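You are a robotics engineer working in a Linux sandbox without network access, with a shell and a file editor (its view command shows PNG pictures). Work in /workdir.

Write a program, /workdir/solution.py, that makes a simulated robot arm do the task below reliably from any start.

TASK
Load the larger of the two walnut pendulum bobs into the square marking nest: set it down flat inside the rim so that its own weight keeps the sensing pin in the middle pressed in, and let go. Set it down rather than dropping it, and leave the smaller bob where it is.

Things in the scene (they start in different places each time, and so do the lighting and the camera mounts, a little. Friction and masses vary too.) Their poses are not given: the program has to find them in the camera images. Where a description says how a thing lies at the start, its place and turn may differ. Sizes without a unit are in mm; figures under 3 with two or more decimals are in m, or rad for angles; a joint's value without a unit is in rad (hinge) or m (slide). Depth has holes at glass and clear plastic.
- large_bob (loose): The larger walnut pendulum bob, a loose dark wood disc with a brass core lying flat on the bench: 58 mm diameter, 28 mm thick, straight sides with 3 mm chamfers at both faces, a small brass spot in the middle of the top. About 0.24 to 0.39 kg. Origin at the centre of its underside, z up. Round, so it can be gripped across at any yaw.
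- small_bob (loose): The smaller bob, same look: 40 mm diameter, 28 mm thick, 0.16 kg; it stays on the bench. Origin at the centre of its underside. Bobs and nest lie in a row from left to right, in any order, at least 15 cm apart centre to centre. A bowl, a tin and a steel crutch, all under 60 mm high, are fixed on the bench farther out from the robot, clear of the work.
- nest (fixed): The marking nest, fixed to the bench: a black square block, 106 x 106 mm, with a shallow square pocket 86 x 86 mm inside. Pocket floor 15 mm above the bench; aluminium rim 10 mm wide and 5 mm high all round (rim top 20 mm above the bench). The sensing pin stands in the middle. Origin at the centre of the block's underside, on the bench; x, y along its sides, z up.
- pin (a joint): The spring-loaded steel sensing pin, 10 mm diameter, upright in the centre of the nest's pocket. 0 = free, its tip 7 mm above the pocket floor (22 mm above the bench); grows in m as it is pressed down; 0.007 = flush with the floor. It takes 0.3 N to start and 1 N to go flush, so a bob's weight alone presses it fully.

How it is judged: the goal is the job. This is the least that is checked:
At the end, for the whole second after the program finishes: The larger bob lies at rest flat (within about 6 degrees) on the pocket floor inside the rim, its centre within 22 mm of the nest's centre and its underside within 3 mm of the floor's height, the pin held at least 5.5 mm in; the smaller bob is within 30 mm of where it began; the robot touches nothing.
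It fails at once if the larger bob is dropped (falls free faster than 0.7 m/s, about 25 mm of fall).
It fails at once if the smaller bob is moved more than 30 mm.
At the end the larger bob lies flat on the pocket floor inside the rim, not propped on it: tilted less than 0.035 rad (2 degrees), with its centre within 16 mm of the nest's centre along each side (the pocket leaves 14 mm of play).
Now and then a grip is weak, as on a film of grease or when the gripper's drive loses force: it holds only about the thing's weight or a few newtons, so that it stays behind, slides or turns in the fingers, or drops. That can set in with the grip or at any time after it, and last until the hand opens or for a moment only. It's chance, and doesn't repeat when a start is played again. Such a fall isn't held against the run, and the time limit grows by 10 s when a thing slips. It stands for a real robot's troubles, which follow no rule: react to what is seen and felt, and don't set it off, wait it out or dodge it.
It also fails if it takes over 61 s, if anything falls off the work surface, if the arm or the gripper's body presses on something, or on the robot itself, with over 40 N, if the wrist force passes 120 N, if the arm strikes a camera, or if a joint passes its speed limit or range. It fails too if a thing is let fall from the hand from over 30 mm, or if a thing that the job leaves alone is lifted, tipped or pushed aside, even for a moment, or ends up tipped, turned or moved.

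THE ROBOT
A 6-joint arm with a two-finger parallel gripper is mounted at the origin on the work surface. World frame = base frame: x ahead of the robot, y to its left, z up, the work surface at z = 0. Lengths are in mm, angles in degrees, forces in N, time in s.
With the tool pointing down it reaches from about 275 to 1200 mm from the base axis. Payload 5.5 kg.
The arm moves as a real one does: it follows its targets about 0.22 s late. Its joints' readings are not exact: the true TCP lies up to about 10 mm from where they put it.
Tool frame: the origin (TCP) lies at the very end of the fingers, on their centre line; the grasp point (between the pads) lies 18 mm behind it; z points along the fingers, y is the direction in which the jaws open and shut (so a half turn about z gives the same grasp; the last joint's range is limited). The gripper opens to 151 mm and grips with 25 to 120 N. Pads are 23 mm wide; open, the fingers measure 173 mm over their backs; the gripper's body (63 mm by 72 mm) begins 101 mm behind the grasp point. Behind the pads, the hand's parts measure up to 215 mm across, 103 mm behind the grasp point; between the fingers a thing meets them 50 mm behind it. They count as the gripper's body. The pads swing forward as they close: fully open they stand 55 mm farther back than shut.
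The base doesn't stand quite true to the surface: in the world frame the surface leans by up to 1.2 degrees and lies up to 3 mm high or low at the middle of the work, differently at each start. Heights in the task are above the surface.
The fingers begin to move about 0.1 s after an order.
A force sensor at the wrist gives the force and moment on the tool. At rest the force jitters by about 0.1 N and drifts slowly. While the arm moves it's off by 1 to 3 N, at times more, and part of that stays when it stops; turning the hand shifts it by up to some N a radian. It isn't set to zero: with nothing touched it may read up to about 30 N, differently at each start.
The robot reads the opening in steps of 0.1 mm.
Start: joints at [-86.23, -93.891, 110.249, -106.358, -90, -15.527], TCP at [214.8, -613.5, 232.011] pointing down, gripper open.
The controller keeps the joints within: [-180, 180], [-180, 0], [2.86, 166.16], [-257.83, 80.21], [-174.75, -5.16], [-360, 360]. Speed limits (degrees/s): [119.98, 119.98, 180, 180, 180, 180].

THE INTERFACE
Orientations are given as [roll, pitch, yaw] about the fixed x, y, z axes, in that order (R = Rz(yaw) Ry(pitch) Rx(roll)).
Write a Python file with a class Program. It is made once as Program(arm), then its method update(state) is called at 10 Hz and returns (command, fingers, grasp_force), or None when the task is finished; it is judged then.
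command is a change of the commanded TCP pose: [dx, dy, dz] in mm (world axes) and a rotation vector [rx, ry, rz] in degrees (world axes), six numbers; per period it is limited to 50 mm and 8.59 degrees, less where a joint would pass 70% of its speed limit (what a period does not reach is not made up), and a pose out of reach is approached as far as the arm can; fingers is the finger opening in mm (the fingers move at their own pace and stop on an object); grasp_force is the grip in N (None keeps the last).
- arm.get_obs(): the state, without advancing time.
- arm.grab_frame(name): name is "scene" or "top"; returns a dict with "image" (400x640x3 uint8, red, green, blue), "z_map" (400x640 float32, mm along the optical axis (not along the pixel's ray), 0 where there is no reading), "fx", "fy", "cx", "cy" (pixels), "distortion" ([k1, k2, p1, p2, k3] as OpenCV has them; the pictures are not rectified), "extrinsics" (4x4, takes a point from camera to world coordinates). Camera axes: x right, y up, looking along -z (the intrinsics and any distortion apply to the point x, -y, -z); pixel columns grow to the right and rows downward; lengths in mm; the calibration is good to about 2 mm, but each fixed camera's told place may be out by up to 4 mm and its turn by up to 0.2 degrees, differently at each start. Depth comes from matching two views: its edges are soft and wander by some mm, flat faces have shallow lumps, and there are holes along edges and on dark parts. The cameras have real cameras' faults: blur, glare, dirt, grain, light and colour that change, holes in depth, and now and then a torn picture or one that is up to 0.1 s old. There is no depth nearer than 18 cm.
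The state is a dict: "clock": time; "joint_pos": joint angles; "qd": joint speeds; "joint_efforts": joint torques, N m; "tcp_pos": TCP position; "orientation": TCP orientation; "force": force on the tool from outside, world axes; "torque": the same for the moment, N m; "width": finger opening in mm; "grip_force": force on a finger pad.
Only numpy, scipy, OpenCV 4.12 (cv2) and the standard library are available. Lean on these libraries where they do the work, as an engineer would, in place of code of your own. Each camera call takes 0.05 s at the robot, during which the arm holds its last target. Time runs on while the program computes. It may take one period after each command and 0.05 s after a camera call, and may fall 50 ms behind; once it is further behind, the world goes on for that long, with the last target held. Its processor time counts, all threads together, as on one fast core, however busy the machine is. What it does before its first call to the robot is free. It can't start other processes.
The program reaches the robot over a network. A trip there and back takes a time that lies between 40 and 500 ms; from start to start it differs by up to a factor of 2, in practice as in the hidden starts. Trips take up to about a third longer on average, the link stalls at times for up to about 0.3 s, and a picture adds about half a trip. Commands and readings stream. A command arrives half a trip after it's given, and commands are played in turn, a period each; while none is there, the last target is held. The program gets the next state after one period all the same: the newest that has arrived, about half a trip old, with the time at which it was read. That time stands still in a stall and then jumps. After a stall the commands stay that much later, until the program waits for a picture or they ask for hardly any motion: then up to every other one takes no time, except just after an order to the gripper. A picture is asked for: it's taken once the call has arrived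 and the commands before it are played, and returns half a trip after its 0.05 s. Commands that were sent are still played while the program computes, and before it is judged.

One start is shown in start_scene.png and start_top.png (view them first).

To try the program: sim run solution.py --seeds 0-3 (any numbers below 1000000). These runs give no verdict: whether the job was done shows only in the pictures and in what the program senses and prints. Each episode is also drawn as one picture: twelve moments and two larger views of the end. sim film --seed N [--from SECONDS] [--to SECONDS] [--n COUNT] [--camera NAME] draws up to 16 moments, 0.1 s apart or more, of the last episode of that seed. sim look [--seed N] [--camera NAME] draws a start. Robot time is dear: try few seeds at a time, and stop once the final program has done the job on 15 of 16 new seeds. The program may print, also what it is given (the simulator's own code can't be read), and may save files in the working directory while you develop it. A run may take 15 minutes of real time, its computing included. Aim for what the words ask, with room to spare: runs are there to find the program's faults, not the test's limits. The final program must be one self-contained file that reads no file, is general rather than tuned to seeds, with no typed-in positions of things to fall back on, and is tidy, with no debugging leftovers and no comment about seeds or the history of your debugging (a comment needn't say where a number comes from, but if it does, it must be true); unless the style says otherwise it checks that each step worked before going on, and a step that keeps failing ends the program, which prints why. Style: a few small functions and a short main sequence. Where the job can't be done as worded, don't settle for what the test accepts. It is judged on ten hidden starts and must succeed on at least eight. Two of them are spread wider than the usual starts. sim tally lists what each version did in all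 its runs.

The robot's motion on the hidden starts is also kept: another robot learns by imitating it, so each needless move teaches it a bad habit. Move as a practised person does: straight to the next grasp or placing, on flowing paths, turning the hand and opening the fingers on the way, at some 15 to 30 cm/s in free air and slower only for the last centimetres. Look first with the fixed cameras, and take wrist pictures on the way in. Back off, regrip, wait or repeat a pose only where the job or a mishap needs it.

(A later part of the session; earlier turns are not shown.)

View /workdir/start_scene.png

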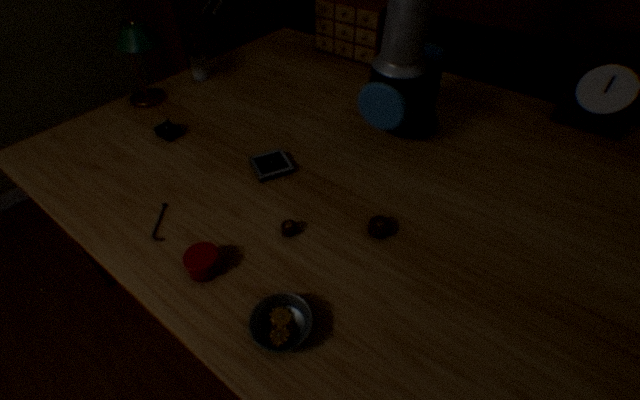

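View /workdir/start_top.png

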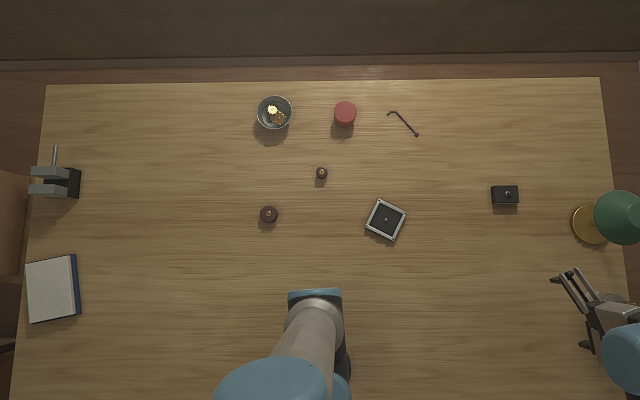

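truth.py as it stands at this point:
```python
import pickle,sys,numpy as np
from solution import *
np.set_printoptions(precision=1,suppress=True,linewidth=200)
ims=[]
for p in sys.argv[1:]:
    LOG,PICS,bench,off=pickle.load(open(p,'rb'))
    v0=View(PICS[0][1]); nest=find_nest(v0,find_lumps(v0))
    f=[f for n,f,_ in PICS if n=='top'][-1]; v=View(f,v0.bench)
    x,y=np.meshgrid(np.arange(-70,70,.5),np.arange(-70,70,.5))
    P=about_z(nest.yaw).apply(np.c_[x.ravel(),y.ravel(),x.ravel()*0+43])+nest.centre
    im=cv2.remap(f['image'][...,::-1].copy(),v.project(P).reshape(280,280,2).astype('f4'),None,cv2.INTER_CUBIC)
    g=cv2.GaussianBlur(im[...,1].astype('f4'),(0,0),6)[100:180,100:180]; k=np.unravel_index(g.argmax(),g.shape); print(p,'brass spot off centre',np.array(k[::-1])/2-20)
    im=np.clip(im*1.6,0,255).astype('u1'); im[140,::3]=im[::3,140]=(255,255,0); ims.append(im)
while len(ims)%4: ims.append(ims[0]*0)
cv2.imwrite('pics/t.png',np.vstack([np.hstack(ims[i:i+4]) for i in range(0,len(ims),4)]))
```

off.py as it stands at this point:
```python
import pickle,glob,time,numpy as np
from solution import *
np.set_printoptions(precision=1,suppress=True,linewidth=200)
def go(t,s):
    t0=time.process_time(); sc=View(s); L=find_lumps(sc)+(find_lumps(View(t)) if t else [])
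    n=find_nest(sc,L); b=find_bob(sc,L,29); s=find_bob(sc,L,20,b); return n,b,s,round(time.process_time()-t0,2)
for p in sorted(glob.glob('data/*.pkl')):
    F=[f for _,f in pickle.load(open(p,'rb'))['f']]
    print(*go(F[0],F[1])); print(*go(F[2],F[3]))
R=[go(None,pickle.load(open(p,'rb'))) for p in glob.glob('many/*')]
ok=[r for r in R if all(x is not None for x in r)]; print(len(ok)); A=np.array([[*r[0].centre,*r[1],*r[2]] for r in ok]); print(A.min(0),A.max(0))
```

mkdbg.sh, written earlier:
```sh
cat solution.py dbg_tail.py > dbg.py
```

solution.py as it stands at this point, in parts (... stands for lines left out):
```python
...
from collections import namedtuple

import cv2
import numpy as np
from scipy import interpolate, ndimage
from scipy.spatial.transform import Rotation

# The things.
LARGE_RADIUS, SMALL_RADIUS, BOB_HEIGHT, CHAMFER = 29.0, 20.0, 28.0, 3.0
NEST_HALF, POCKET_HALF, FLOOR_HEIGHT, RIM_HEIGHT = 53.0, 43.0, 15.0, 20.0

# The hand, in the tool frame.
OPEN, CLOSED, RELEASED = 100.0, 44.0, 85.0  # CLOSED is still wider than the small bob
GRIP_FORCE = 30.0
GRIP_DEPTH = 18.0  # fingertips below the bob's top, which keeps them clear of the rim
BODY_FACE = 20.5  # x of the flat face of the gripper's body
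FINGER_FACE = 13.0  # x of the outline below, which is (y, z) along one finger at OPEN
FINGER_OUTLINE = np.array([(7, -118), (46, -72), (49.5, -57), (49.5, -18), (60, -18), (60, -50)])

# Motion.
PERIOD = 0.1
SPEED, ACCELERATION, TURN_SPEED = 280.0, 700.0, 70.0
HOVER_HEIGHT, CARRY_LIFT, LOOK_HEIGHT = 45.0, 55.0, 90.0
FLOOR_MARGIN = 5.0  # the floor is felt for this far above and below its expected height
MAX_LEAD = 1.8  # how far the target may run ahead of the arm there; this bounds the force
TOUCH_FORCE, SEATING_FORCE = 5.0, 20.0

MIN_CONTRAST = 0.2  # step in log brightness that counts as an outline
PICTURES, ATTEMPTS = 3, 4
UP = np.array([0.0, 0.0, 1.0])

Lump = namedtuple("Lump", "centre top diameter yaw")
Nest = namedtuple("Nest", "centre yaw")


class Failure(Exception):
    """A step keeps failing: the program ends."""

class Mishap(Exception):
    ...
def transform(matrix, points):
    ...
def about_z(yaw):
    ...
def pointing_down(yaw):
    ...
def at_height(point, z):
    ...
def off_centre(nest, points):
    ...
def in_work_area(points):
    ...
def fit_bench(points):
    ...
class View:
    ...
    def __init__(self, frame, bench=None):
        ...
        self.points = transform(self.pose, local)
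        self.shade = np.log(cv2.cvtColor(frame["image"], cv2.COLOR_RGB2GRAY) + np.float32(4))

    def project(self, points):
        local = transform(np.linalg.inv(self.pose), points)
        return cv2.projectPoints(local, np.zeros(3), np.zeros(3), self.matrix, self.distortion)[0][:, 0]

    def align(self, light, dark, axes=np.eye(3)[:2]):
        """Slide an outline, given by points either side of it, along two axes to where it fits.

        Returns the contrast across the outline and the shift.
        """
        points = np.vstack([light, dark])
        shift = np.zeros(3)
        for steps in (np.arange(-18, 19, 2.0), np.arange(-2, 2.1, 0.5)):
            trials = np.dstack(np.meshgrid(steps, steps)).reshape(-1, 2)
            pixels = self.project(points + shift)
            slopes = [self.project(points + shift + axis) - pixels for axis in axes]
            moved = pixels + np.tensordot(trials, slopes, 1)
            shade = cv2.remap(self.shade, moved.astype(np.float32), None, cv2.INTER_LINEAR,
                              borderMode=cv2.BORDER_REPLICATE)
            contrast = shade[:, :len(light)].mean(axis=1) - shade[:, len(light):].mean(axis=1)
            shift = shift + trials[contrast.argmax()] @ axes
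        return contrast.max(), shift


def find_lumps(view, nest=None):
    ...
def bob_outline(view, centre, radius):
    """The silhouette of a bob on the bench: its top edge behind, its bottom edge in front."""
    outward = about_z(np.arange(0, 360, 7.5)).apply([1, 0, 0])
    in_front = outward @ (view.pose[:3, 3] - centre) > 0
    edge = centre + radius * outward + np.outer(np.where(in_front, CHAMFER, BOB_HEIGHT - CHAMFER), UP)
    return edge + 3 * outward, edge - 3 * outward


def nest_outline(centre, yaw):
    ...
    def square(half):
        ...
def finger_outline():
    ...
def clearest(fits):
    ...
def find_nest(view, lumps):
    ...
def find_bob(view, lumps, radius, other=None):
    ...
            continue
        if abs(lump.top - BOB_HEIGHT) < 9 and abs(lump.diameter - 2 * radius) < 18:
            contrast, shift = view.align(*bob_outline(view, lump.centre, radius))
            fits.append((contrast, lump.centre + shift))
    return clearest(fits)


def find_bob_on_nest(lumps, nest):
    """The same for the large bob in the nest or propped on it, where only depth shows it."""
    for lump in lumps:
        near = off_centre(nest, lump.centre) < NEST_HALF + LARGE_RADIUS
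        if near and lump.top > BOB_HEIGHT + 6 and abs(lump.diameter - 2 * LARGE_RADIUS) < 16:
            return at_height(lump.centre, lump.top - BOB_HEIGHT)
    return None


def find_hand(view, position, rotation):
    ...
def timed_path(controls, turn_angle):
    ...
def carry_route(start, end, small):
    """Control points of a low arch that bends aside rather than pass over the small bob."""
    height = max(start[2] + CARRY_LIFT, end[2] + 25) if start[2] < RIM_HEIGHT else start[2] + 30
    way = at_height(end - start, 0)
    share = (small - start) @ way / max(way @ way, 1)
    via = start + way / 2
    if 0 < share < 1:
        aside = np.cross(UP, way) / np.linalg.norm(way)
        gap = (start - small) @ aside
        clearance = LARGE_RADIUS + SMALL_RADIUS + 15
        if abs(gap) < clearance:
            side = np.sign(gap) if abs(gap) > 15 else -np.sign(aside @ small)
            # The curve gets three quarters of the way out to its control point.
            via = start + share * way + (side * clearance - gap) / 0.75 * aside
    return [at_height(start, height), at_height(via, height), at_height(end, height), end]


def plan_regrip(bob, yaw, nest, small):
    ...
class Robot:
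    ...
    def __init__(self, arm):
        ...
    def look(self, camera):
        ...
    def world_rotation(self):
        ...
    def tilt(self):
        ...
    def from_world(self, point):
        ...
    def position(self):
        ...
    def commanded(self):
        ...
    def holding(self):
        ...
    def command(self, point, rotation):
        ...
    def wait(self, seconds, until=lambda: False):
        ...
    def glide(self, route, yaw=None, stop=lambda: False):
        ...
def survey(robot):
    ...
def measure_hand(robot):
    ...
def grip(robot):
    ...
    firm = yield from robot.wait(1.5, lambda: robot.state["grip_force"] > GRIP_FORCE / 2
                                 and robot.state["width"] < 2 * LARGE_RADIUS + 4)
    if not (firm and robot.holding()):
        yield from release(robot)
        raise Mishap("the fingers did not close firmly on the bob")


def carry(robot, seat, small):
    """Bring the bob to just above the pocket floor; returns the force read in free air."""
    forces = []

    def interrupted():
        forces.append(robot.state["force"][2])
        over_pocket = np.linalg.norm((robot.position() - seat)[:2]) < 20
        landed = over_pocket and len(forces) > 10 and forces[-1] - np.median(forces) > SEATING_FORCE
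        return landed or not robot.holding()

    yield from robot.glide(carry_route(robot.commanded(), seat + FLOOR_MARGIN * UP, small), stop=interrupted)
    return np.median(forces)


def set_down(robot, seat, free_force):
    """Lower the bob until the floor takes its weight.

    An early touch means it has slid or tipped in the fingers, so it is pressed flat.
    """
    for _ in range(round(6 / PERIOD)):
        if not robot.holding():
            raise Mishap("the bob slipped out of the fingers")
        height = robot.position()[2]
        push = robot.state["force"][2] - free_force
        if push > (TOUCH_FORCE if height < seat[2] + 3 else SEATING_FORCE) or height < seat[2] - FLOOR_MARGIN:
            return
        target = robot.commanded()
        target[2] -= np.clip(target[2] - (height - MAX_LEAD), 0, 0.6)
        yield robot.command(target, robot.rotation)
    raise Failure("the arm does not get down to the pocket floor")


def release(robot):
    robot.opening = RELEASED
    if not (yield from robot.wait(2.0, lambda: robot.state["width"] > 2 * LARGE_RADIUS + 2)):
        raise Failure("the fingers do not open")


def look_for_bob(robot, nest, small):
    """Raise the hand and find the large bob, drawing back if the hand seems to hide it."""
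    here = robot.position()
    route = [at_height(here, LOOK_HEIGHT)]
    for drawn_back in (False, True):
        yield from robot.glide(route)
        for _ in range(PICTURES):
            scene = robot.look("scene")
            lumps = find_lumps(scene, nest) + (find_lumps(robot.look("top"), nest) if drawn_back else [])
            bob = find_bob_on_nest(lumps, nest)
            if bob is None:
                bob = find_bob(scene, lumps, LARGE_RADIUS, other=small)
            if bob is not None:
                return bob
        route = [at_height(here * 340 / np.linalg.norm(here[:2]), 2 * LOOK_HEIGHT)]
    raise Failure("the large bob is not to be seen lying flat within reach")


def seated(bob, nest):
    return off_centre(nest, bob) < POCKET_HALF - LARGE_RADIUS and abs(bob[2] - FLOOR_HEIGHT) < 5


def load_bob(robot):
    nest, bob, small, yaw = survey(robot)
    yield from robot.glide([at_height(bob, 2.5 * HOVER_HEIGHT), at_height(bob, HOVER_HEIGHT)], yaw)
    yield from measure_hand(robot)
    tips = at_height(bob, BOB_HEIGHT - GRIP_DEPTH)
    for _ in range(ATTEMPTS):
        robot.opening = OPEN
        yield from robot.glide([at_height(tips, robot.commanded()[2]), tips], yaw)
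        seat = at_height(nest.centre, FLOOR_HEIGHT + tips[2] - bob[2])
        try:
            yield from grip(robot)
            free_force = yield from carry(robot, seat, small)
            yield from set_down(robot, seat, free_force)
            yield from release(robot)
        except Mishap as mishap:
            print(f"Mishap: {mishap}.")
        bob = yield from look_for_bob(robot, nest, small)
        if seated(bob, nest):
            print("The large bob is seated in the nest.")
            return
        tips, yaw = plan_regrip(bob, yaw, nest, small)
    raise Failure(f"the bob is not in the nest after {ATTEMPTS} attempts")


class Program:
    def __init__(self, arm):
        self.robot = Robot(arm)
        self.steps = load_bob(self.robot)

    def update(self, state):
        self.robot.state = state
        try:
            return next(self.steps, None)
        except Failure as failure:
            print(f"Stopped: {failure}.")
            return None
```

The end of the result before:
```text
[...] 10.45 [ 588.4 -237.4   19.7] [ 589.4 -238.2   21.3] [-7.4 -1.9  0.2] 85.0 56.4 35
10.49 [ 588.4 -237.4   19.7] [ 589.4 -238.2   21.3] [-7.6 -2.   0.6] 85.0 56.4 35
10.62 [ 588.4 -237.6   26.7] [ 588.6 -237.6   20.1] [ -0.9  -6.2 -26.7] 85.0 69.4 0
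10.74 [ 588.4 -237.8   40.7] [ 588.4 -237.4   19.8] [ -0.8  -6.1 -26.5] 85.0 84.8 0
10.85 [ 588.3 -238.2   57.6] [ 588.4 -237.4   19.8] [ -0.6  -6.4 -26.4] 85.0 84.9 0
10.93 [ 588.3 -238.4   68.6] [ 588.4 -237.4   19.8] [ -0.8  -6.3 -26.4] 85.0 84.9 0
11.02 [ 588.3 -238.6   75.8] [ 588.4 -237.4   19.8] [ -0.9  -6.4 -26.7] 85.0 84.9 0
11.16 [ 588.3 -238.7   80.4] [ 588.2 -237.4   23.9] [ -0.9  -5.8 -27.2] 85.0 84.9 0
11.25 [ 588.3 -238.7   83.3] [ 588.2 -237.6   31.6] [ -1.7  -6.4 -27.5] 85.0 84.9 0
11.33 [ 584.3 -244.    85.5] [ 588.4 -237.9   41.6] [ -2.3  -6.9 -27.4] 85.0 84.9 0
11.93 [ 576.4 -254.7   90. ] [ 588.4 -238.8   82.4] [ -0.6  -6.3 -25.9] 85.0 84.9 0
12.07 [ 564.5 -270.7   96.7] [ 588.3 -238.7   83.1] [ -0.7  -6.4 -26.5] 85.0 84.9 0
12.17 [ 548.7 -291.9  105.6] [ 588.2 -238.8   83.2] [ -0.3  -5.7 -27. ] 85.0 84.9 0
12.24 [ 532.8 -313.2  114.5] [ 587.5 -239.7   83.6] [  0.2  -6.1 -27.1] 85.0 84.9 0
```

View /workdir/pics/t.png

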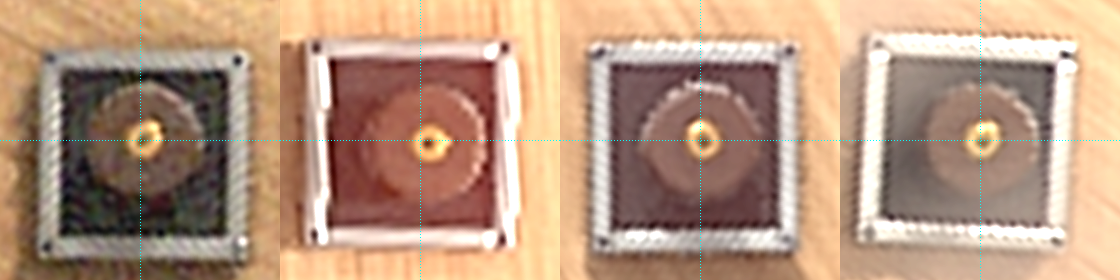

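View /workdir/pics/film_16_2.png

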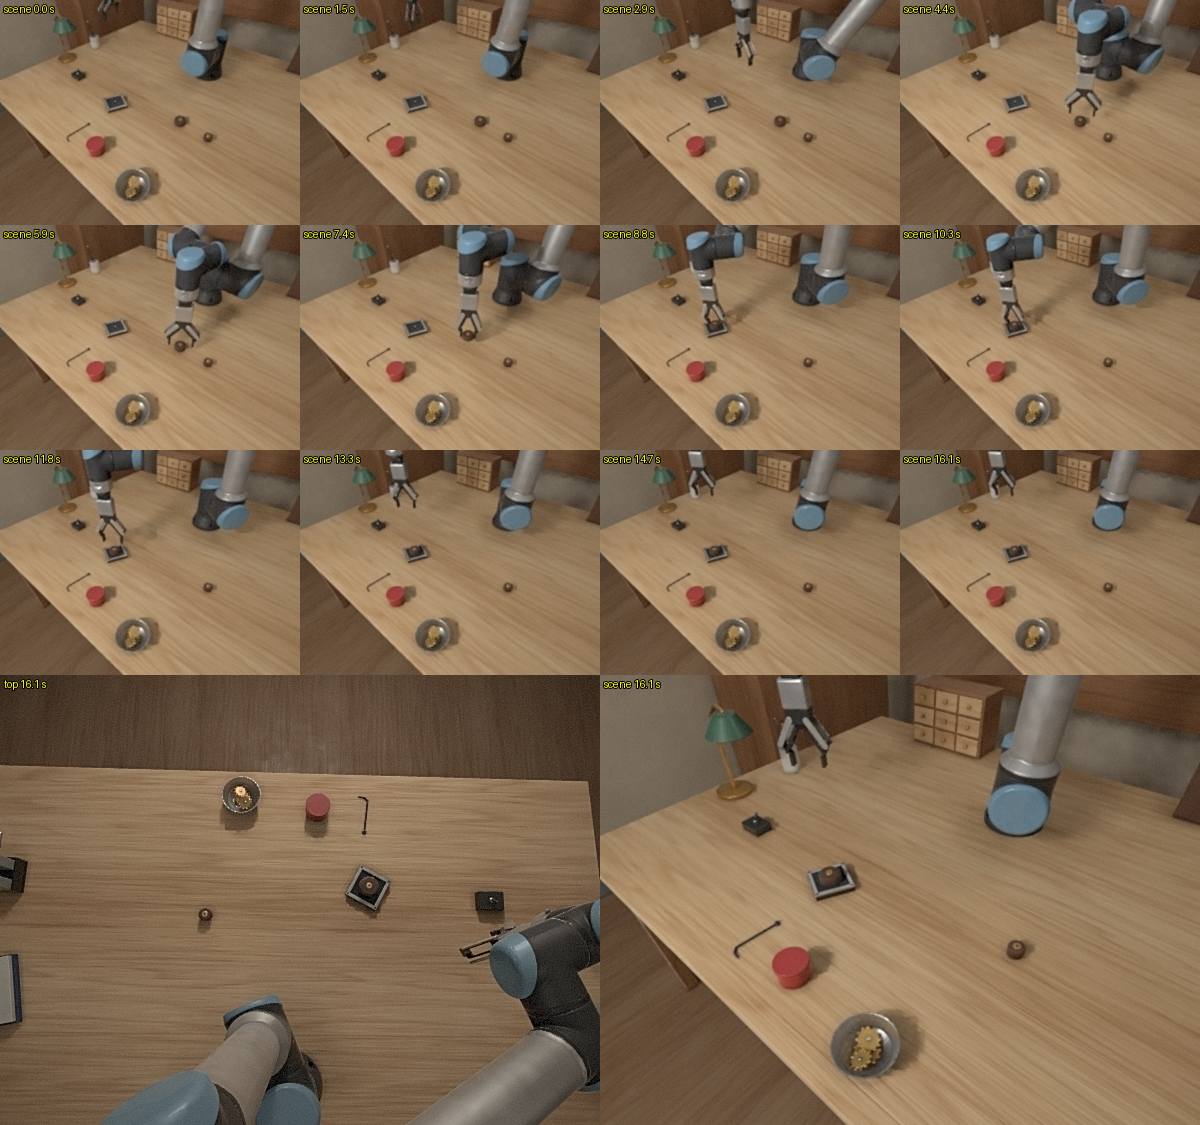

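```bash
cd /workdir; python3 - <<'E'
s=open('solution.py').read()
def rep(a,b):
    global s
    assert s.count(a)==1,a
    s=s.replace(a,b)
rep("HOVER_HEIGHT, CARRY_LIFT, LOOK_HEIGHT = 45.0, 55.0, 90.0","HOVER_HEIGHT, CARRY_HEIGHT, LOOK_HEIGHT = 45.0, 68.0, 90.0")
rep("    height = max(start[2] + CARRY_LIFT, end[2] + 25) if start[2] < RIM_HEIGHT else start[2] + 30\n","")
rep("    return [at_height(start, height), at_height(via, height), at_height(end, height), end]","    return [at_height(point, CARRY_HEIGHT) for point in (start, via, end)] + [end]")
rep('''    """Bring the bob to just above the pocket floor; returns the force read in free air."""
''','''    """Bring the bob to just above the pocket floor; returns the force read in free air.

    Had the bob just fallen into the pocket, the shut fingertips would be driven onto it,
    so they pass the height of its top only once the readings show that it is still held.
    """
''')
rep('''    yield from robot.glide(carry_route(robot.commanded(), seat + FLOOR_MARGIN * UP, small), stop=interrupted)
''','''    entry = seat + (GRIP_DEPTH - 2) * UP
    yield from robot.glide(carry_route(robot.commanded(), entry, small), stop=interrupted)
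    yield from robot.wait(1.5, lambda: interrupted() or robot.position()[2] < entry[2] + 3)
    yield from robot.glide([seat + FLOOR_MARGIN * UP], stop=interrupted)
''')
rep('''    for _ in range(round(6 / PERIOD)):
''','''    highest, lowest = seat[2] + FLOOR_MARGIN, seat[2] - FLOOR_MARGIN
    for _ in range(round(8 / PERIOD)):
''')
rep("height < seat[2] + 3 else SEATING_FORCE) or height < seat[2] - FLOOR_MARGIN:","height < highest else SEATING_FORCE) or height < lowest:")
rep("np.clip(target[2] - (height - MAX_LEAD), 0, 0.6)","np.clip(target[2] - min(height, highest) + MAX_LEAD, 0, CREEP_SPEED * PERIOD)")
rep("SPEED, ACCELERATION, TURN_SPEED = 280.0, 700.0, 70.0","SPEED, CREEP_SPEED, ACCELERATION, TURN_SPEED = 280.0, 5.0, 700.0, 70.0")
a=s.index("def look_for_bob"); b=s.index("def load_bob")
s=s[:a]+'''def seated(bob, nest):
    play = POCKET_HALF - LARGE_RADIUS
    return off_centre(nest, bob) < play - 3 and abs(bob[2] - FLOOR_HEIGHT) < 5


def spot_bob(robot, nest, small, cameras):
    """Where the large bob lies. Unless it is seated, two pictures have to agree on that."""
    sightings = []
    for _ in range(PICTURES):
        views = [robot.look(camera) for camera in cameras]
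        lumps = [lump for view in views for lump in find_lumps(view, nest)]
        bob = find_bob_on_nest(lumps, nest)
        if bob is None:
            bob = find_bob(views[0], lumps, LARGE_RADIUS, other=small)
        if bob is None:
            continue
        if seated(bob, nest):
            return bob
        for earlier in sightings:
            if np.linalg.norm(bob - earlier) < 6:
                return (bob + earlier) / 2
        sightings.append(bob)
    return None


def look_for_bob(robot, nest, small):
    """Raise the hand and find the large bob, drawing back if the hand seems to hide it."""
    here = robot.position()
    yield from robot.glide([at_height(here, LOOK_HEIGHT)])
    bob = spot_bob(robot, nest, small, ["scene"])
    if bob is None:
        yield from robot.glide([at_height(here * RETRACTED / np.linalg.norm(here[:2]), 2 * LOOK_HEIGHT)])
        bob = spot_bob(robot, nest, small, ["scene", "top"])
    if bob is None:
        raise Failure("the large bob is not to be seen lying flat within reach")
    return bob


'''+s[b:]
rep("PICTURES, ATTEMPTS = 3, 4","PICTURES, ATTEMPTS = 4, 4")
rep("FLOOR_MARGIN = 5.0 ","RETRACTED = 340.0  # distance from the base axis at which the arm hides little of the work\nFLOOR_MARGIN = 5.0 ")
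rep('''            print(f"Mishap: {mishap}.")
''','''            print(f"Mishap: {mishap}.")
            robot.opening = OPEN
''')
open('solution.py','w').write(s)
E
sh mkdbg.sh
mk(){ cp dbg.py $1; cat >> $1 <<E
_c,_s=carry,set_down
N=[0]
def shifted(seat):
    return seat+about_z(G['s'][0].yaw).apply($2) if N[0]==1 else seat
def carry(robot,seat,small):
    N[0]+=1
    return (yield from _c(robot,shifted(seat),small))
def set_down(robot,seat,f):
    return (yield from _s(robot,shifted(seat),f))
E
}
mk f1.py "[24,0,5]"; mk f2.py "[60,0,5]"; mk f3.py "[0,0,-11]"; mk f4.py "[0,-88,-15]"
rm runs/*; sim run f1.py --seeds 10 & sim run f2.py --seeds 11 & sim run f3.py --seeds 12 & wait;  sim run f4.py --seeds 13; python3 truth.py runs/* >/dev/null
```

View /workdir/pics/t.png

```text
seed 12: ran (16.44 s, 0.32 s of it while the program computed)
  peaks (forces smoothed over 0.04 s; joint_speed as a share of its limit): {'wrist_N': 92.51, 'joint_speed': 0.3}
  printed:
    (Nest(centre=array([520.1, 349.1,   0. ]), yaw=np.float64(69.68047332763672)), array([554.7,  41.3,   0. ]), array([ 491.5, -221.3,    0. ]), np.float64(37.80253343659848))
    4.6 measure_hand pos [550.9  43.2  45.9] w 99.9 gf 0 fz -6.1 -> None ('offset', array([-3.6,  2.3,  0. ]))  
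    6.1 grip pos [555.3  41.2  10.6] w 56.5 gf 29 fz 6.1 -> None   
    8.5 carry pos [519.8 348.9  30. ] w 56.3 gf 32 fz -9.2 -> -9.308371172608593   
    8.8 set_down pos [520.4 349.1  26.6] w 56.3 gf 36 fz 32.9 -> None  ('gap', array([ 0.3,  0.1, 12.6])) 
    9.2 release pos [522.9 350.8  21.9] w 62.6 gf 16 fz 22.4 -> None   
    10.3 look_for_bob pos [522.9 350.8  87.5] w 84.9 gf 0 fz -6.1 -> [523.7 340.4  14.1]   ('rel', array([ 3.6, -8.7, 14.1]))
    The large bob is seated in the nest.
    T 10.3333
    runs/554_41.pkl
seed 12 drawn, picture: /workdir/pics/film_17_12.png
1 run
seed 11: ran (22.62 s, 0.38 s of it while the program computed)
  peaks (forces smoothed over 0.04 s; joint_speed as a share of its limit): {'wrist_N': 18.59, 'joint_speed': 0.3}
  printed:
    (Nest(centre=array([ 575.1, -269.5,    0. ]), yaw=np.float64(58.29265213012695)), array([602.6, 208. ,   0. ]), array([495.8,  18.4,   0. ]), np.float64(28.4575413899517))
    5.1 measure_hand pos [596.5 207.8  46.3] w 99.9 gf 0 fz -10.6 -> None ('offset', array([-5.8,  0.3,  0.5]))  
    6.4 grip pos [603.  208.   10.5] w 56.7 gf 30 fz -2.3 -> None   
    9.2 carry pos [ 606.4 -218.2   45.2] w 56.5 gf 32 fz -13.2 -> -13.761895049527116   
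    10.6 set_down pos [ 606.5 -218.3   30.8] w 56.5 gf 33 fz -8.4 -> None  ('gap', array([-0.1,  0.1,  0.8])) 
    10.9 release pos [ 606.6 -218.4   29.4] w 76.3 gf 0 fz -10.4 -> None   
    12.2 look_for_bob pos [ 606.6 -218.4   89.7] w 84.9 gf 0 fz -10.4 -> [ 619.8 -194.4    0. ]   ('rel', array([44.8, 75.1,  0. ]))
    13.9 grip pos [ 620.1 -194.6   10.4] w 56.7 gf 30 fz -1.2 -> None   
    15.6 carry pos [ 574.9 -269.2   40.6] w 56.5 gf 32 fz -13.4 -> -13.813395482879137   
    17.1 set_down pos [ 575.  -269.4   25.5] w 56.5 gf 33 fz -6.3 -> None  ('gap', array([-0. ,  0. ,  0.5])) 
    17.4 release pos [ 575.5 -269.8   25. ] w 60.3 gf 0 fz -11.3 -> None   
    18.8 look_for_bob pos [ 575.6 -269.9   88.9] w 84.9 gf 0 fz -10.4 -> [ 578.  -267.    14.4]   ('rel', array([ 3. ,  2.4, 14.4]))
    The large bob is seated in the nest.
    T 18.75
    runs/602_207.pkl
seed 11 drawn, picture: /workdir/pics/film_18_11.png
1 run
seed 10: ran (23.56 s, 0.43 s of it while the program computed)
  peaks (forces smoothed over 0.04 s; joint_speed as a share of its limit): {'wrist_N': 15.22, 'joint_speed': 0.3}
  printed:
    (Nest(centre=array([468.7, 269.8,   0. ]), yaw=np.float64(65.55291748046875)), array([ 484.7, -118.9,    0. ]), array([ 580.9, -299.2,    0. ]), np.float64(44.005237958031145))
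    4.1 measure_hand pos [ 480.1 -117.1   43. ] w 99.9 gf 0 fz 18.3 -> None ('offset', array([-4.5,  1.9, -2.5]))  
    5.5 grip pos [ 484.9 -119.    10.2] w 56.7 gf 28 fz 39.5 -> None   
    8.4 carry pos [478.4 291.5  45.9] w 56.3 gf 32 fz 15.8 -> 15.762397211634621   
    10.1 set_down pos [478.7 291.7  30.9] w 56.3 gf 33 fz 21.5 -> None  ('gap', array([0. , 0. , 0.9])) 
    10.6 release pos [478.7 291.7  29.4] w 74.6 gf 0 fz 18.5 -> None   
    12.3 look_for_bob pos [478.7 291.6  89.9] w 84.9 gf 0 fz 18.2 -> [474.9 284.2  17.7]   ('rel', array([ 6.2, 14.4, 17.7]))
    13.9 grip pos [475.4 284.2  28.2] w 56.4 gf 31 fz 25.5 -> None   
    15.4 carry pos [468.4 269.8  41. ] w 55.8 gf 38 fz 15.6 -> 16.055493746503387   
    16.0 set_down pos [469. 270.  30.] w 55.8 gf 39 fz 27.7 -> None  ('gap', array([0.3, 0.2, 5. ])) 
    16.5 release pos [468.7 269.8  28.3] w 76.8 gf 0 fz 18.7 -> None   
    17.6 look_for_bob pos [469.  269.9  86.7] w 84.9 gf 0 fz 18.3 -> [469.5 273.7  14.1]   ('rel', array([ 0.8,  3.9, 14.1]))
    The large bob is seated in the nest.
    T 17.65
    runs/484_-118.pkl
seed 10 drawn, picture: /workdir/pics/film_19_10.png
1 run
seed 13: ran (24.22 s, 0.41 s of it while the program computed)
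  peaks (forces smoothed over 0.04 s; joint_speed as a share of its limit): {'wrist_N': 65.96, 'joint_speed': 0.32}
  printed:
    (Nest(centre=array([616.8, 190.4,   0. ]), yaw=np.float64(75.19610595703125)), array([481.8,  99.2,   0. ]), array([ 581.4, -249.2,    0. ]), np.float64(29.12002945533188))
    4.7 measure_hand pos [476.7 102.   48.3] w 99.9 gf 0 fz 11.8 -> None ('offset', array([-4.9,  3. ,  3. ]))  
    6.1 grip pos [482.3  99.1  10.5] w 56.7 gf 30 fz 22.9 -> None   
    8.4 carry pos [701.4 167.8  25.8] w 56.5 gf 32 fz 8.6 -> 8.144668933992051   
    9.7 set_down pos [702.4 167.7  12.5] w 56.5 gf 35 fz 14.5 -> None  ('gap', array([ 0.5, -0.1,  2.5])) 
    10.1 release pos [703.7 166.1  11.9] w 66.2 gf 21 fz -20.5 -> None   
    11.6 look_for_bob pos [703.7 166.1  89.8] w 84.9 gf 0 fz 11.7 -> [699.3 170.9   0. ]   ('rel', array([ 82.5, -19.4,   0. ]))
    13.2 grip pos [699.6 170.9  10.5] w 56.4 gf 32 fz 15.8 -> None   
    15.1 carry pos [616.5 190.3  40.7] w 56.4 gf 32 fz 8.5 -> 8.392867769989326   
    16.9 set_down pos [616.8 190.4  25.1] w 56.4 gf 33 fz 16.7 -> None  ('gap', array([-0. ,  0. ,  0.1])) 
    17.3 release pos [617.  190.4  24. ] w 66.7 gf 0 fz 11.6 -> None   
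    18.6 look_for_bob pos [617.1 190.4  89.2] w 84.9 gf 0 fz 11.7 -> [617.  188.5  16.1]   ('rel', array([ 0.2, -1.9, 16.1]))
    The large bob is seated in the nest.
    T 18.575
    runs/481_99.pkl
seed 13 drawn, picture: /workdir/pics/film_20_13.png
1 run
```

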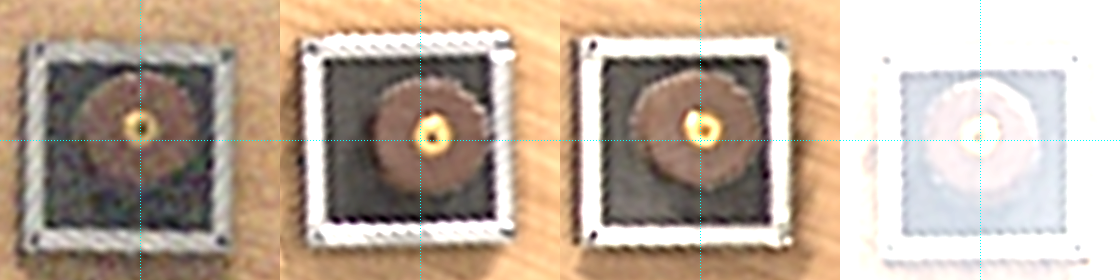

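```bash
cd /workdir; cat > spot.py <<'E'
import pickle,sys,numpy as np
from solution import *
np.set_printoptions(precision=1,suppress=True,linewidth=200)
def ring(c,r): return c+r*about_z(np.arange(0,360,15)).apply([1,0,0])
def spot(v,c): return v.align(ring(c,4),ring(c,14))
ims=[]
for p in sys.argv[1:]:
    LOG,PICS,bench,off=pickle.load(open(p,'rb'))
    v0=View(PICS[0][1]); nt=find_nest(v0,find_lumps(v0)); s0=View(PICS[1][1]); ns=find_nest(s0,find_lumps(s0)+find_lumps(v0))
    v=View([f for n,f,_ in PICS if n=='top'][-1],v0.bench); print(p,'truth',*spot(v,nt.centre+43*UP))
    for n,f,st in PICS[3:]:
        if n!='scene': continue
        v=View(f,bench); b=find_bob_on_nest(find_lumps(v,ns),ns)
        if b is None: print('  none'); continue
        c,s=spot(v,b+28*UP); print('  depth',b-ns.centre,'spot',b+s-ns.centre,round(c,2))
        u,w=v.project(ns.centre[None]+30*UP)[0].astype(int); im=f['image'][w-30:w+30,u-35:u+35,::-1]
        ims.append(cv2.resize(np.clip(im*(110/np.percentile(im,70)),0,255).astype('u1'),None,fx=4,fy=4,interpolation=cv2.INTER_CUBIC))
while len(ims)%6: ims.append(ims[0]*0)
cv2.imwrite('pics/t.png',np.vstack([np.hstack(ims[i:i+6]) for i in range(0,len(ims),6)]))
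E
python3 spot.py runs/*; python3 - <<'E'
import pickle,numpy as np
np.set_printoptions(precision=1,suppress=True,linewidth=200)
LOG=pickle.load(open('/workdir/runs/554_41.pkl','rb'))[0]
for s,t,w in LOG:
    if 8.1<s['clock']<9.5: print(round(s['clock'],2),t,s['tcp_pos'],s['force'],w,round(s['width'],1),round(s['grip_force']))
E
```

View /workdir/pics/t.png

```text
runs/481_99.pkl truth 0.4269824 [ 5.5 -1.   0. ]
  none
  none
  depth [ 0.2 -1.9 16.1] spot [ 4.2 -0.4 16.1] 0.88
  depth [-1.6 -3.  15.5] spot [ 3.4 -0.  15.5] 0.85
runs/484_-118.pkl truth 0.690176 [3. 5. 0.]
  depth [ 8.4 13.9 17.1] spot [ 6.9 18.9 17.1] 1.2
  depth [ 4.  14.9 18.3] spot [11.5 16.9 18.3] 1.21
  depth [ 0.8  3.9 14.1] spot [ 5.8  4.9 14.1] 1.25
  depth [ 3.2  5.  14.7] spot [ 6.2  4.5 14.7] 1.35
runs/554_41.pkl truth 0.6916652 [4. 1. 0.]
  depth [ 3.6 -8.7 14.1] spot [ 1.1 -0.2 14.1] 1.15
  depth [-0.9 -1.5 14.3] spot [ 2.1  1.5 14.3] 1.11
runs/602_207.pkl truth 0.22238207 [ 6. -1.  0.]
  none
  none
  depth [ 3.   2.4 14.4] spot [ 4.  -1.1 14.4] 0.58
  depth [ 1.2 -0.6 14.5] spot [ 3.2  0.9 14.5] 0.64
8.15 [523.2 347.2  24.1] [523.  344.5  30.7] [  6.5  24.  -10.3] 44.0 56.3 32
8.26 [523.3 347.1  18.3] [522.8 346.   26.8] [ 7.8 23.4 -9.7] 44.0 56.3 32
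8.37 [523.3 347.1  14.5] [522.8 346.7  25. ] [ 7.3 23.3 -9.4] 44.0 56.3 32
8.45 [523.4 347.   13.1] [522.9 346.9  24.4] [ 7.6 23.8 -9.1] 44.0 56.3 32
8.54 [523.4 347.   12.6] [522.9 347.   24.1] [ 7.7 23.6 -9.2] 44.0 56.3 32
8.65 [523.4 347.   12.1] [523.  347.1  23.1] [ 7.4 23.5 -8.4] 44.0 56.3 32
8.75 [523.4 347.   12.1] [523.5 347.2  20.7] [-2.3 21.1 32.9] 85.0 56.3 36
8.86 [523.4 347.   12.1] [526. 348.  20.] [-12.2  19.7  62.4] 85.0 56.3 38
8.96 [523.4 347.   12.1] [526.7 348.4  18.8] [-15.1  19.4  72.2] 85.0 56.4 41
9.06 [523.4 347.   12.1] [527.  348.6  17.9] [-15.5  20.9  74.7] 85.0 56.4 44
9.15 [523.5 347.3  19.1] [526.1 348.8  16.1] [-2.  47.  22.4] 85.0 62.6 16
9.27 [523.8 347.8  33.1] [524.1 348.1  13.6] [ 7.6 23.3 -6.7] 85.0 81.3 0
9.36 [524.3 348.5  53. ] [523.4 347.1  12.4] [ 7.4 23.8 -6.2] 85.0 84.9 0
9.45 [524.5 348.9  65.9] [523.3 347.1  12.2] [ 7.5 23.7 -6.1] 85.0 84.9 0
```

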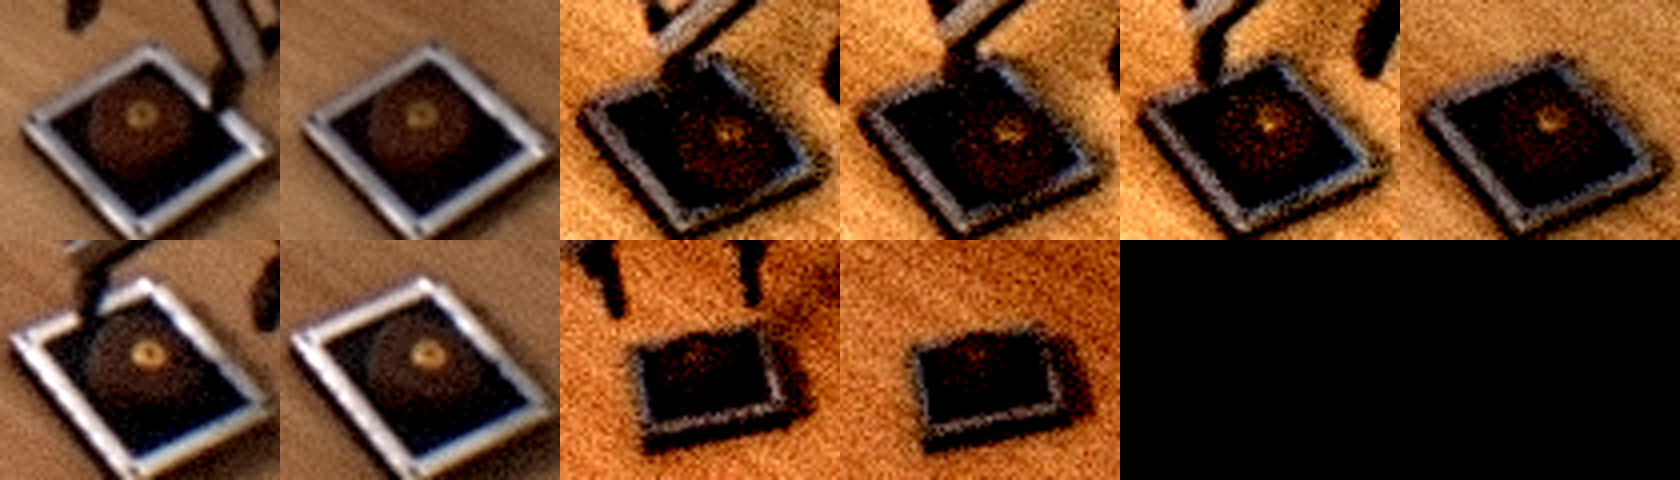

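```bash
cd /workdir; cat > bias.py <<'E'
import pickle,sys,glob,numpy as np
from solution import *
np.set_printoptions(precision=1,suppress=True,linewidth=200)
def ring(c,r): return c+r*about_z(np.arange(0,360,15)).apply([1,0,0])
def spot(v,c): return v.align(ring(c,4),ring(c,14))
P=[[f for _,f in pickle.load(open(p,'rb'))['f'][:2]] for p in sorted(glob.glob('data/*'))]+[[x[1] for x in pickle.load(open(p,'rb'))[1][:2]] for p in glob.glob('runs/*')]
R=[]
for t,s in P:
    t,s=View(t),View(s); L=find_lumps(t)+find_lumps(s); r=[]; vec=[]
    for v in (t,s):
        b=find_bob(v,L,29); n=find_nest(v,L); r+=list(spot(v,b+28*UP)[1][:2]); vec.append((n.centre-b)[:2])
    R.append(r+list(vec[1]-vec[0]))
print(np.array(R),np.median(R,0))
E
python3 bias.py
```

```text
[[ 5.   1.5  1.5  0.5 -0.7  2.1]
 [ 6.5 -0.5  6.5 -2.5  1.1  0.2]
 [ 1.5  0.  -0.5 -0.5 -3.7 -1.2]
 [ 1.  -5.5  1.5 -5.5 -0.9 -1.7]
 [ 5.  -2.5  8.   1.5 -1.1 -2.3]
 [ 2.   0.   4.5  0.  -0.4 -0.8]
 [ 0.5  0.   3.   1.  -2.   0.9]
 [ 2.   0.5  3.  -0.5  1.4 -1.4]
 [ 6.5 -2.5  2.5 -1.5 -2.5 -2.5]
 [ 1.5 -0.5  6.5 -2.   2.7 -0.4]] [ 2.  -0.2  3.  -0.5 -0.8 -1. ]
```

```bash
cd /workdir; cat >> bias.py <<'E'
rows=[[],[]]
for t,s in P:
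    F=(t,s); t,s=View(t),View(s); L=find_lumps(t)+find_lumps(s)
    for k,v in enumerate((t,s)):
        b=find_bob(v,L,29)
        x,y=np.meshgrid(np.arange(-47.5,47.5,.5),np.arange(-47.5,47.5,.5))
        Q=np.c_[x.ravel(),y.ravel(),x.ravel()*0+28]+b
        im=cv2.remap(F[k]['image'][...,::-1].copy(),v.project(Q).reshape(190,190,2).astype('f4'),None,cv2.INTER_CUBIC)
        im=np.clip(im*(120/np.percentile(im,80)),0,255).astype('u1'); im[95,::4]=im[::4,95]=(255,255,0); cv2.circle(im,(95,95),58,(0,255,0),1); rows[k].append(im)
cv2.imwrite('pics/t.png',np.vstack([np.hstack(r) for r in rows]))
E
python3 bias.py >/dev/null
```

View /workdir/pics/t.png

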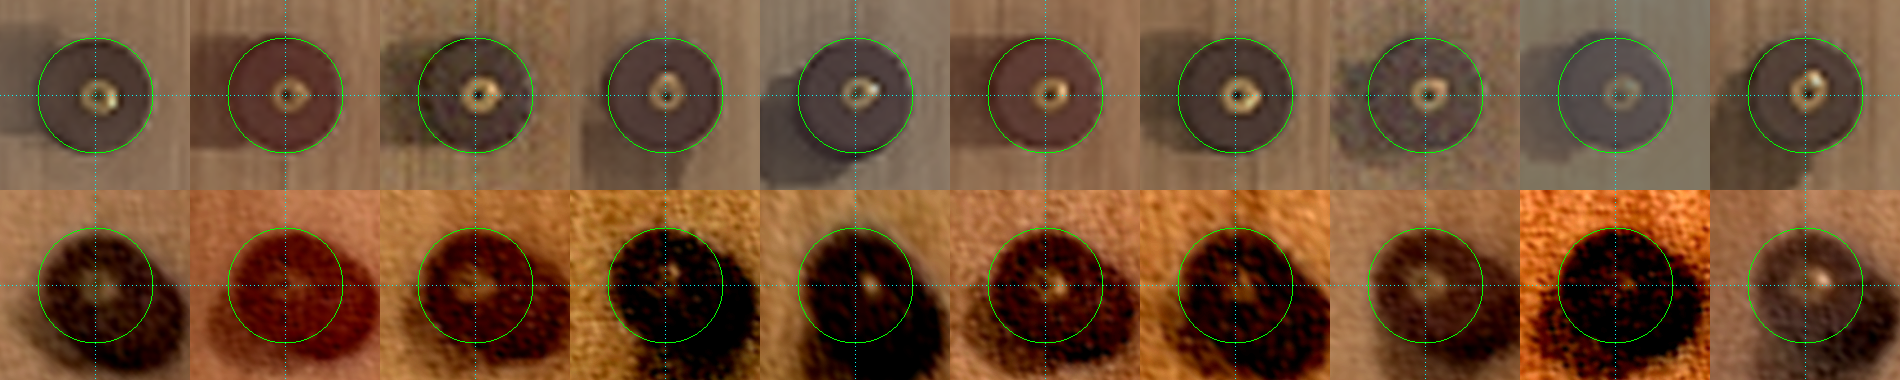

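```bash
cd /workdir; python3 - <<'E'
s=open('solution.py').read()
def rep(a,b):
    global s
    assert s.count(a)==1,a
    s=s.replace(a,b)
rep("LARGE_RADIUS, SMALL_RADIUS, BOB_HEIGHT, CHAMFER = 29.0, 20.0, 28.0, 3.0","LARGE_RADIUS, SMALL_RADIUS, BRASS_RADIUS, BOB_HEIGHT, CHAMFER = 29.0, 20.0, 6.0, 28.0, 3.0")
rep("45.0, 68.0, 90.0","45.0, 68.0, 100.0")
rep("2 * LOOK_HEIGHT","1.5 * LOOK_HEIGHT")
rep("axes=np.eye(3)[:2]):","axes=np.eye(3)[:2], reach=18):")
rep("np.arange(-18, 19, 2.0)","np.arange(-reach, reach + 1, 2.0)")
rep("UP = np.array([0.0, 0.0, 1.0])\n","UP = np.array([0.0, 0.0, 1.0])\nCIRCLE = Rotation.from_euler(\"z\", np.arange(0, 360, 7.5)[:, None], degrees=True).apply([1, 0, 0])\n")
rep('''    outward = about_z(np.arange(0, 360, 7.5)).apply([1, 0, 0])
    in_front = outward @ (view.pose[:3, 3] - centre) > 0
    edge = centre + radius * outward + np.outer(np.where(in_front, CHAMFER, BOB_HEIGHT - CHAMFER), UP)
    return edge + 3 * outward, edge - 3 * outward
''','''    in_front = CIRCLE @ (view.pose[:3, 3] - centre) > 0
    axis = centre + np.outer(np.where(in_front, CHAMFER, BOB_HEIGHT - CHAMFER), UP)
    return axis + (radius + 2) * CIRCLE, axis + (radius - 4) * CIRCLE
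''')
rep('''def find_bob_on_nest(lumps, nest):
    """The same for the large bob in the nest or propped on it, where only depth shows it."""''','''def find_bob_on_nest(view, lumps, nest):
    """The same for the large bob in or on the black nest, where its brass spot shows best."""''')
rep('''            return at_height(lump.centre, lump.top - BOB_HEIGHT)
''','''            top = at_height(lump.centre, lump.top)
            contrast, shift = view.align(top + BRASS_RADIUS * CIRCLE, top + 2.5 * BRASS_RADIUS * CIRCLE, reach=8)
            return top - BOB_HEIGHT * UP + (shift if contrast > MIN_CONTRAST else 0)
''')
rep("find_bob_on_nest(lumps, nest)\n","find_bob_on_nest(views[0], lumps, nest)\n")
a=s.index("def carry(");b=s.index("def release(")
s=s[:a]+'''def carry(robot, seat, small):
    """Bring the bob over the pocket; returns the force read in free air.

    The fingertips stay at about the height of a seated bob's top, so that they are not
    driven onto it if it falls in before the readings show that.
    """
    forces = []

    def lost():
        forces.append(robot.state["force"][2])
        return not robot.holding()

    yield from robot.glide(carry_route(robot.commanded(), seat + (GRIP_DEPTH - 1) * UP, small), stop=lost)
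    return np.median(forces)


def set_down(robot, seat, free_force):
    """Lower the bob until the floor takes its weight.

    The readings come late, so the target is kept a short lead below them, which bounds the
    force. An early touch means the bob has slid or tipped in the fingers: it is pressed flat.
    """
    for _ in range(round(8 / PERIOD)):
        if not robot.holding():
            raise Mishap("the bob slipped out of the fingers")
        height, target = robot.position()[2], robot.commanded()
        gap = height - seat[2]
        push = robot.state["force"][2] - free_force
        if push > (TOUCH_FORCE if gap < FLOOR_MARGIN else SEATING_FORCE) or gap < -FLOOR_MARGIN:
            yield robot.command(at_height(target, height), robot.rotation)
            return
        lead = np.interp(gap, [0, 2 * FLOOR_MARGIN], LEAD)
        target[2] -= np.clip(target[2] - (height - lead), 0, lead / 4)
        yield robot.command(target, robot.rotation)
    raise Failure("the arm does not get down to the pocket floor")


'''+s[b:]
rep("SPEED, CREEP_SPEED, ACCELERATION, TURN_SPEED = 280.0, 5.0, 700.0, 70.0","SPEED, ACCELERATION, TURN_SPEED = 280.0, 700.0, 70.0")
rep("FLOOR_MARGIN = 5.0  # the floor is felt for this far above and below its expected height\nMAX_LEAD = 1.8  # how far the target may run ahead of the arm there; this bounds the force",
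"FLOOR_MARGIN = 5.0  # how far the pocket floor may be from its expected height\nLEAD = (2.0, 4.5)  # how far the target may run below the arm: at the floor, and well above it")
open('solution.py','w').write(s)
E
sed -i 's/ring(c,4),ring(c,14))/ring(c,6),ring(c,15),reach=12)/; s/find_bob_on_nest(find_lumps/find_bob_on_nest(v,find_lumps/' spot.py bias.py
python3 spot.py runs/*; python3 bias.py; python3 off.py | tail -2
sh mkdbg.sh
mk(){ cp dbg.py $1; cat >> $1 <<E
TRUTH=False
_c,_s=carry,set_down
N=[0]
def shifted(seat):
    return seat+about_z(G['s'][0].yaw).apply($2) if N[0]==1 else seat
def carry(robot,seat,small):
    N[0]+=1
    return (yield from _c(robot,shifted(seat),small))
def set_down(robot,seat,f):
    return (yield from _s(robot,shifted(seat),f))
E
}
mk f1.py "[0,0,-12]"; mk f2.py "[54,0,5]"
cp dbg.py f3.py; cat >> f3.py <<'E'
TRUTH=False
_c=carry
N=[0]
def carry(robot,seat,small):
    N[0]+=1
    g=_c(robot,seat,small)
    if N[0]>1: return (yield from g)
    robot.opening=62; yield from robot.wait(.4)   # emulate the bob staying behind
    for i in range(3): yield next(g)
    robot.opening=CLOSED
    return (yield from g)
E
rm runs/*; sim run f1.py --seeds 14 & sim run f2.py --seeds 15 & sim run f3.py --seeds 16 & wait
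```

```text
runs/481_99.pkl truth 0.53543997 [ 6.5 -2.   0. ]
  none
  none
  depth [ 3.7 -0.9 16.1] spot [ 3.7 -0.9 16.1] 0.93
  depth [ 2.4 -0.5 15.5] spot [ 2.9 -0.  15.5] 0.92
runs/484_-118.pkl truth 0.76148605 [4.5 4.5 0. ]
  depth [ 7.4 18.4 17.1] spot [ 7.4 17.9 17.1] 1.14
  depth [ 7.5 18.9 18.3] spot [ 7.  19.4 18.3] 1.15
  depth [ 4.3  4.4 14.1] spot [ 3.8  4.9 14.1] 1.09
  depth [ 3.7  5.  14.7] spot [ 3.7  4.5 14.7] 1.26
runs/554_41.pkl truth 0.7656336 [ 5.5 -1.   0. ]
  depth [ 1.1 -0.7 14.1] spot [ 0.6 -0.2 14.1] 1.26
  depth [ 2.1  1.  14.3] spot [ 2.1  1.  14.3] 1.2
runs/602_207.pkl truth 0.2550969 [ 2. -1.  0.]
  none
  none
  depth [ 2.  -0.1 14.4] spot [ 2.  -0.1 14.4] 0.54
  depth [ 2.2 -2.6 14.5] spot [ 1.7 -3.1 14.5] 0.55
[[ 2.5  0.   2.  -0.5 -1.1  1.9]
 [ 1.5  0.   1.5  1.   1.2  0.2]
 [ 3.  -0.5 -0.5  0.5 -3.2 -1.2]
 [ 0.  -1.5  0.  -2.5  0.  -0.5]
 [ 1.  -0.5  4.   3.  -1.2 -2.3]
 [ 2.5 -1.   0.5 -0.5 -0.5 -0.2]
 [ 2.   1.   1.5 -2.  -1.   0.1]
 [ 1.5 -1.  -0.5 -0.5  0.7 -0.4]
 [ 1.5 -0.5  1.   0.5 -0.9 -1.9]
 [ 1.  -2.5  2.  -0.5  2.2  0.1]] [ 1.5 -0.5  1.2 -0.5 -0.7 -0.3]
60
[ 558.9  221.5    0.   504.  -287.6    0.   601.2   43.8    0. ] [ 560.8  222.9    0.   506.7 -285.1    0.   602.6   45.     0. ]
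seed 14: ran (12.89 s, 0.24 s of it while the program computed)
  peaks (forces smoothed over 0.04 s; joint_speed as a share of its limit): {'wrist_N': 58.95, 'joint_speed': 0.31}
  printed:
    (Nest(centre=array([625.5, 109.6,   0. ]), yaw=np.float64(25.1779727935791)), array([637.5, 320.8,   0. ]), array([ 614.6, -287.4,    0. ]), np.float64(13.501188713079344))
    5.5 measure_hand pos [632.8 324.6  45.4] w 99.9 gf 0 fz -5.4 -> None ('offset', array([-4.5,  4.1,  0. ]))  
    6.8 grip pos [637.8 320.8  10.4] w 56.2 gf 32 fz -4.2 -> None   
    8.3 carry pos [626.6 122.7  51.3] w 56.2 gf 32 fz -7.5 -> -7.445136868246472   
    9.7 set_down pos [626.7 109.5  25.2] w 56.2 gf 35 fz 25.6 -> None  ('gap', array([ 1.2, -0.1, 12.2])) 
    10.2 release pos [625.6 109.6  24.6] w 74.4 gf 0 fz -4.9 -> None   
    11.4 look_for_bob pos [625.9 109.6  96.1] w 84.9 gf 0 fz -4.4 -> [628.2 110.9  15.1]   ('rel', array([ 2.7,  1.3, 15.1]))
    The large bob is seated in the nest.
    T 11.4
    runs/637_320.pkl
seed 14 drawn, picture: /workdir/pics/film_22_14.png
1 run
seed 16: ran (19.1 s, 0.32 s of it while the program computed)
  peaks (forces smoothed over 0.04 s; joint_speed as a share of its limit): {'wrist_N': 26.95, 'joint_speed': 0.26}
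  printed:
    (Nest(centre=array([384.8, 397.5,   0. ]), yaw=np.float64(79.45085144042969)), array([614.1,  -1.9,   0. ]), array([ 560.9, -242.3,    0. ]), np.float64(42.87537909249189))
    4.5 measure_hand pos [610.1   3.2  38.9] w 99.9 gf 0 fz 11.7 -> None ('offset', array([-3.9,  5.2, -6.5]))  
    5.8 grip pos [614.3  -2.   10.3] w 56.7 gf 23 fz 46.4 -> None   
    7.0 carry pos [593.4  36.   54.7] w 44.0 gf 0 fz 12.5 -> 11.23718907154731   
    Mishap: the bob slipped out of the fingers.
    8.8 look_for_bob pos [593.4  36.  100. ] w 99.9 gf 0 fz 11.5 -> [611.2   1.9   0. ]   ('rel', array([ 226.4, -395.6,    0. ]))
    10.5 grip pos [611.7   1.7  10.7] w 56.3 gf 30 fz 23.0 -> None   
    12.8 carry pos [399.7 372.5  59.4] w 56.0 gf 32 fz 8.2 -> 8.6234644975796   
    16.1 set_down pos [385.6 398.   24.7] w 56.0 gf 34 fz 34.0 -> None  ('gap', array([ 0.8,  0.5, -0.3])) 
    16.5 release pos [385.1 397.7  24.4] w 65.1 gf 0 fz 11.3 -> None   
    17.7 look_for_bob pos [385.2 397.7  98. ] w 84.9 gf 0 fz 11.4 -> [382.4 396.   15.8]   ('rel', array([-2.4, -1.5, 15.8]))
    The large bob is seated in the nest.
    T 17.725
    runs/614_-1.pkl
seed 16 drawn, picture: /workdir/pics/film_21_16.png
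1 run
seed 15: ran (34.5 s, 1.36 s of it while the program computed)
  peaks (forces smoothed over 0.04 s; joint_speed as a share of its limit): {'wrist_N': 1.91, 'joint_speed': 0.33}
  printed:
    (Nest(centre=array([ 519.3, -255.4,    0. ]), yaw=np.float64(57.7623405456543)), array([574.7, -62.3,   0. ]), array([461.6, 339.1,   0. ]), np.float64(44.31935582917877))
    4.3 measure_hand pos [569.7 -58.8  39.5] w 99.9 gf 0 fz 8.4 -> None ('offset', array([-4.9,  3.6, -6. ]))  
    6.9 release pos [574.7 -62.3  10. ] w 67.7 gf 0 fz 9.1 -> None   
    Mishap: the fingers did not close firmly on the bob.
    12.6 look_for_bob pos [338.  -36.6 150. ] w 99.9 gf 0 fz 8.9 -> [571.7 -53.6   0. ]   ('rel', array([ 52.4, 201.8,   0. ]))
    16.3 release pos [571.7 -53.6  10. ] w 70.3 gf 0 fz 9.1 -> None   
    Mishap: the fingers did not close firmly on the bob.
    22.9 look_for_bob pos [338.5 -31.7 150. ] w 99.9 gf 0 fz 8.9 -> [564.4 -47.2   0. ]   ('rel', array([ 45.1, 208.2,   0. ]))
    26.6 release pos [564.4 -47.2  10. ] w 62.2 gf 0 fz 8.9 -> None   
    Mishap: the fingers did not close firmly on the bob.
    Stopped: the large bob is not to be seen lying flat within reach.
    runs/574_-62.pkl
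seed 15 drawn, picture: /workdir/pics/film_23_15.png
1 run
```

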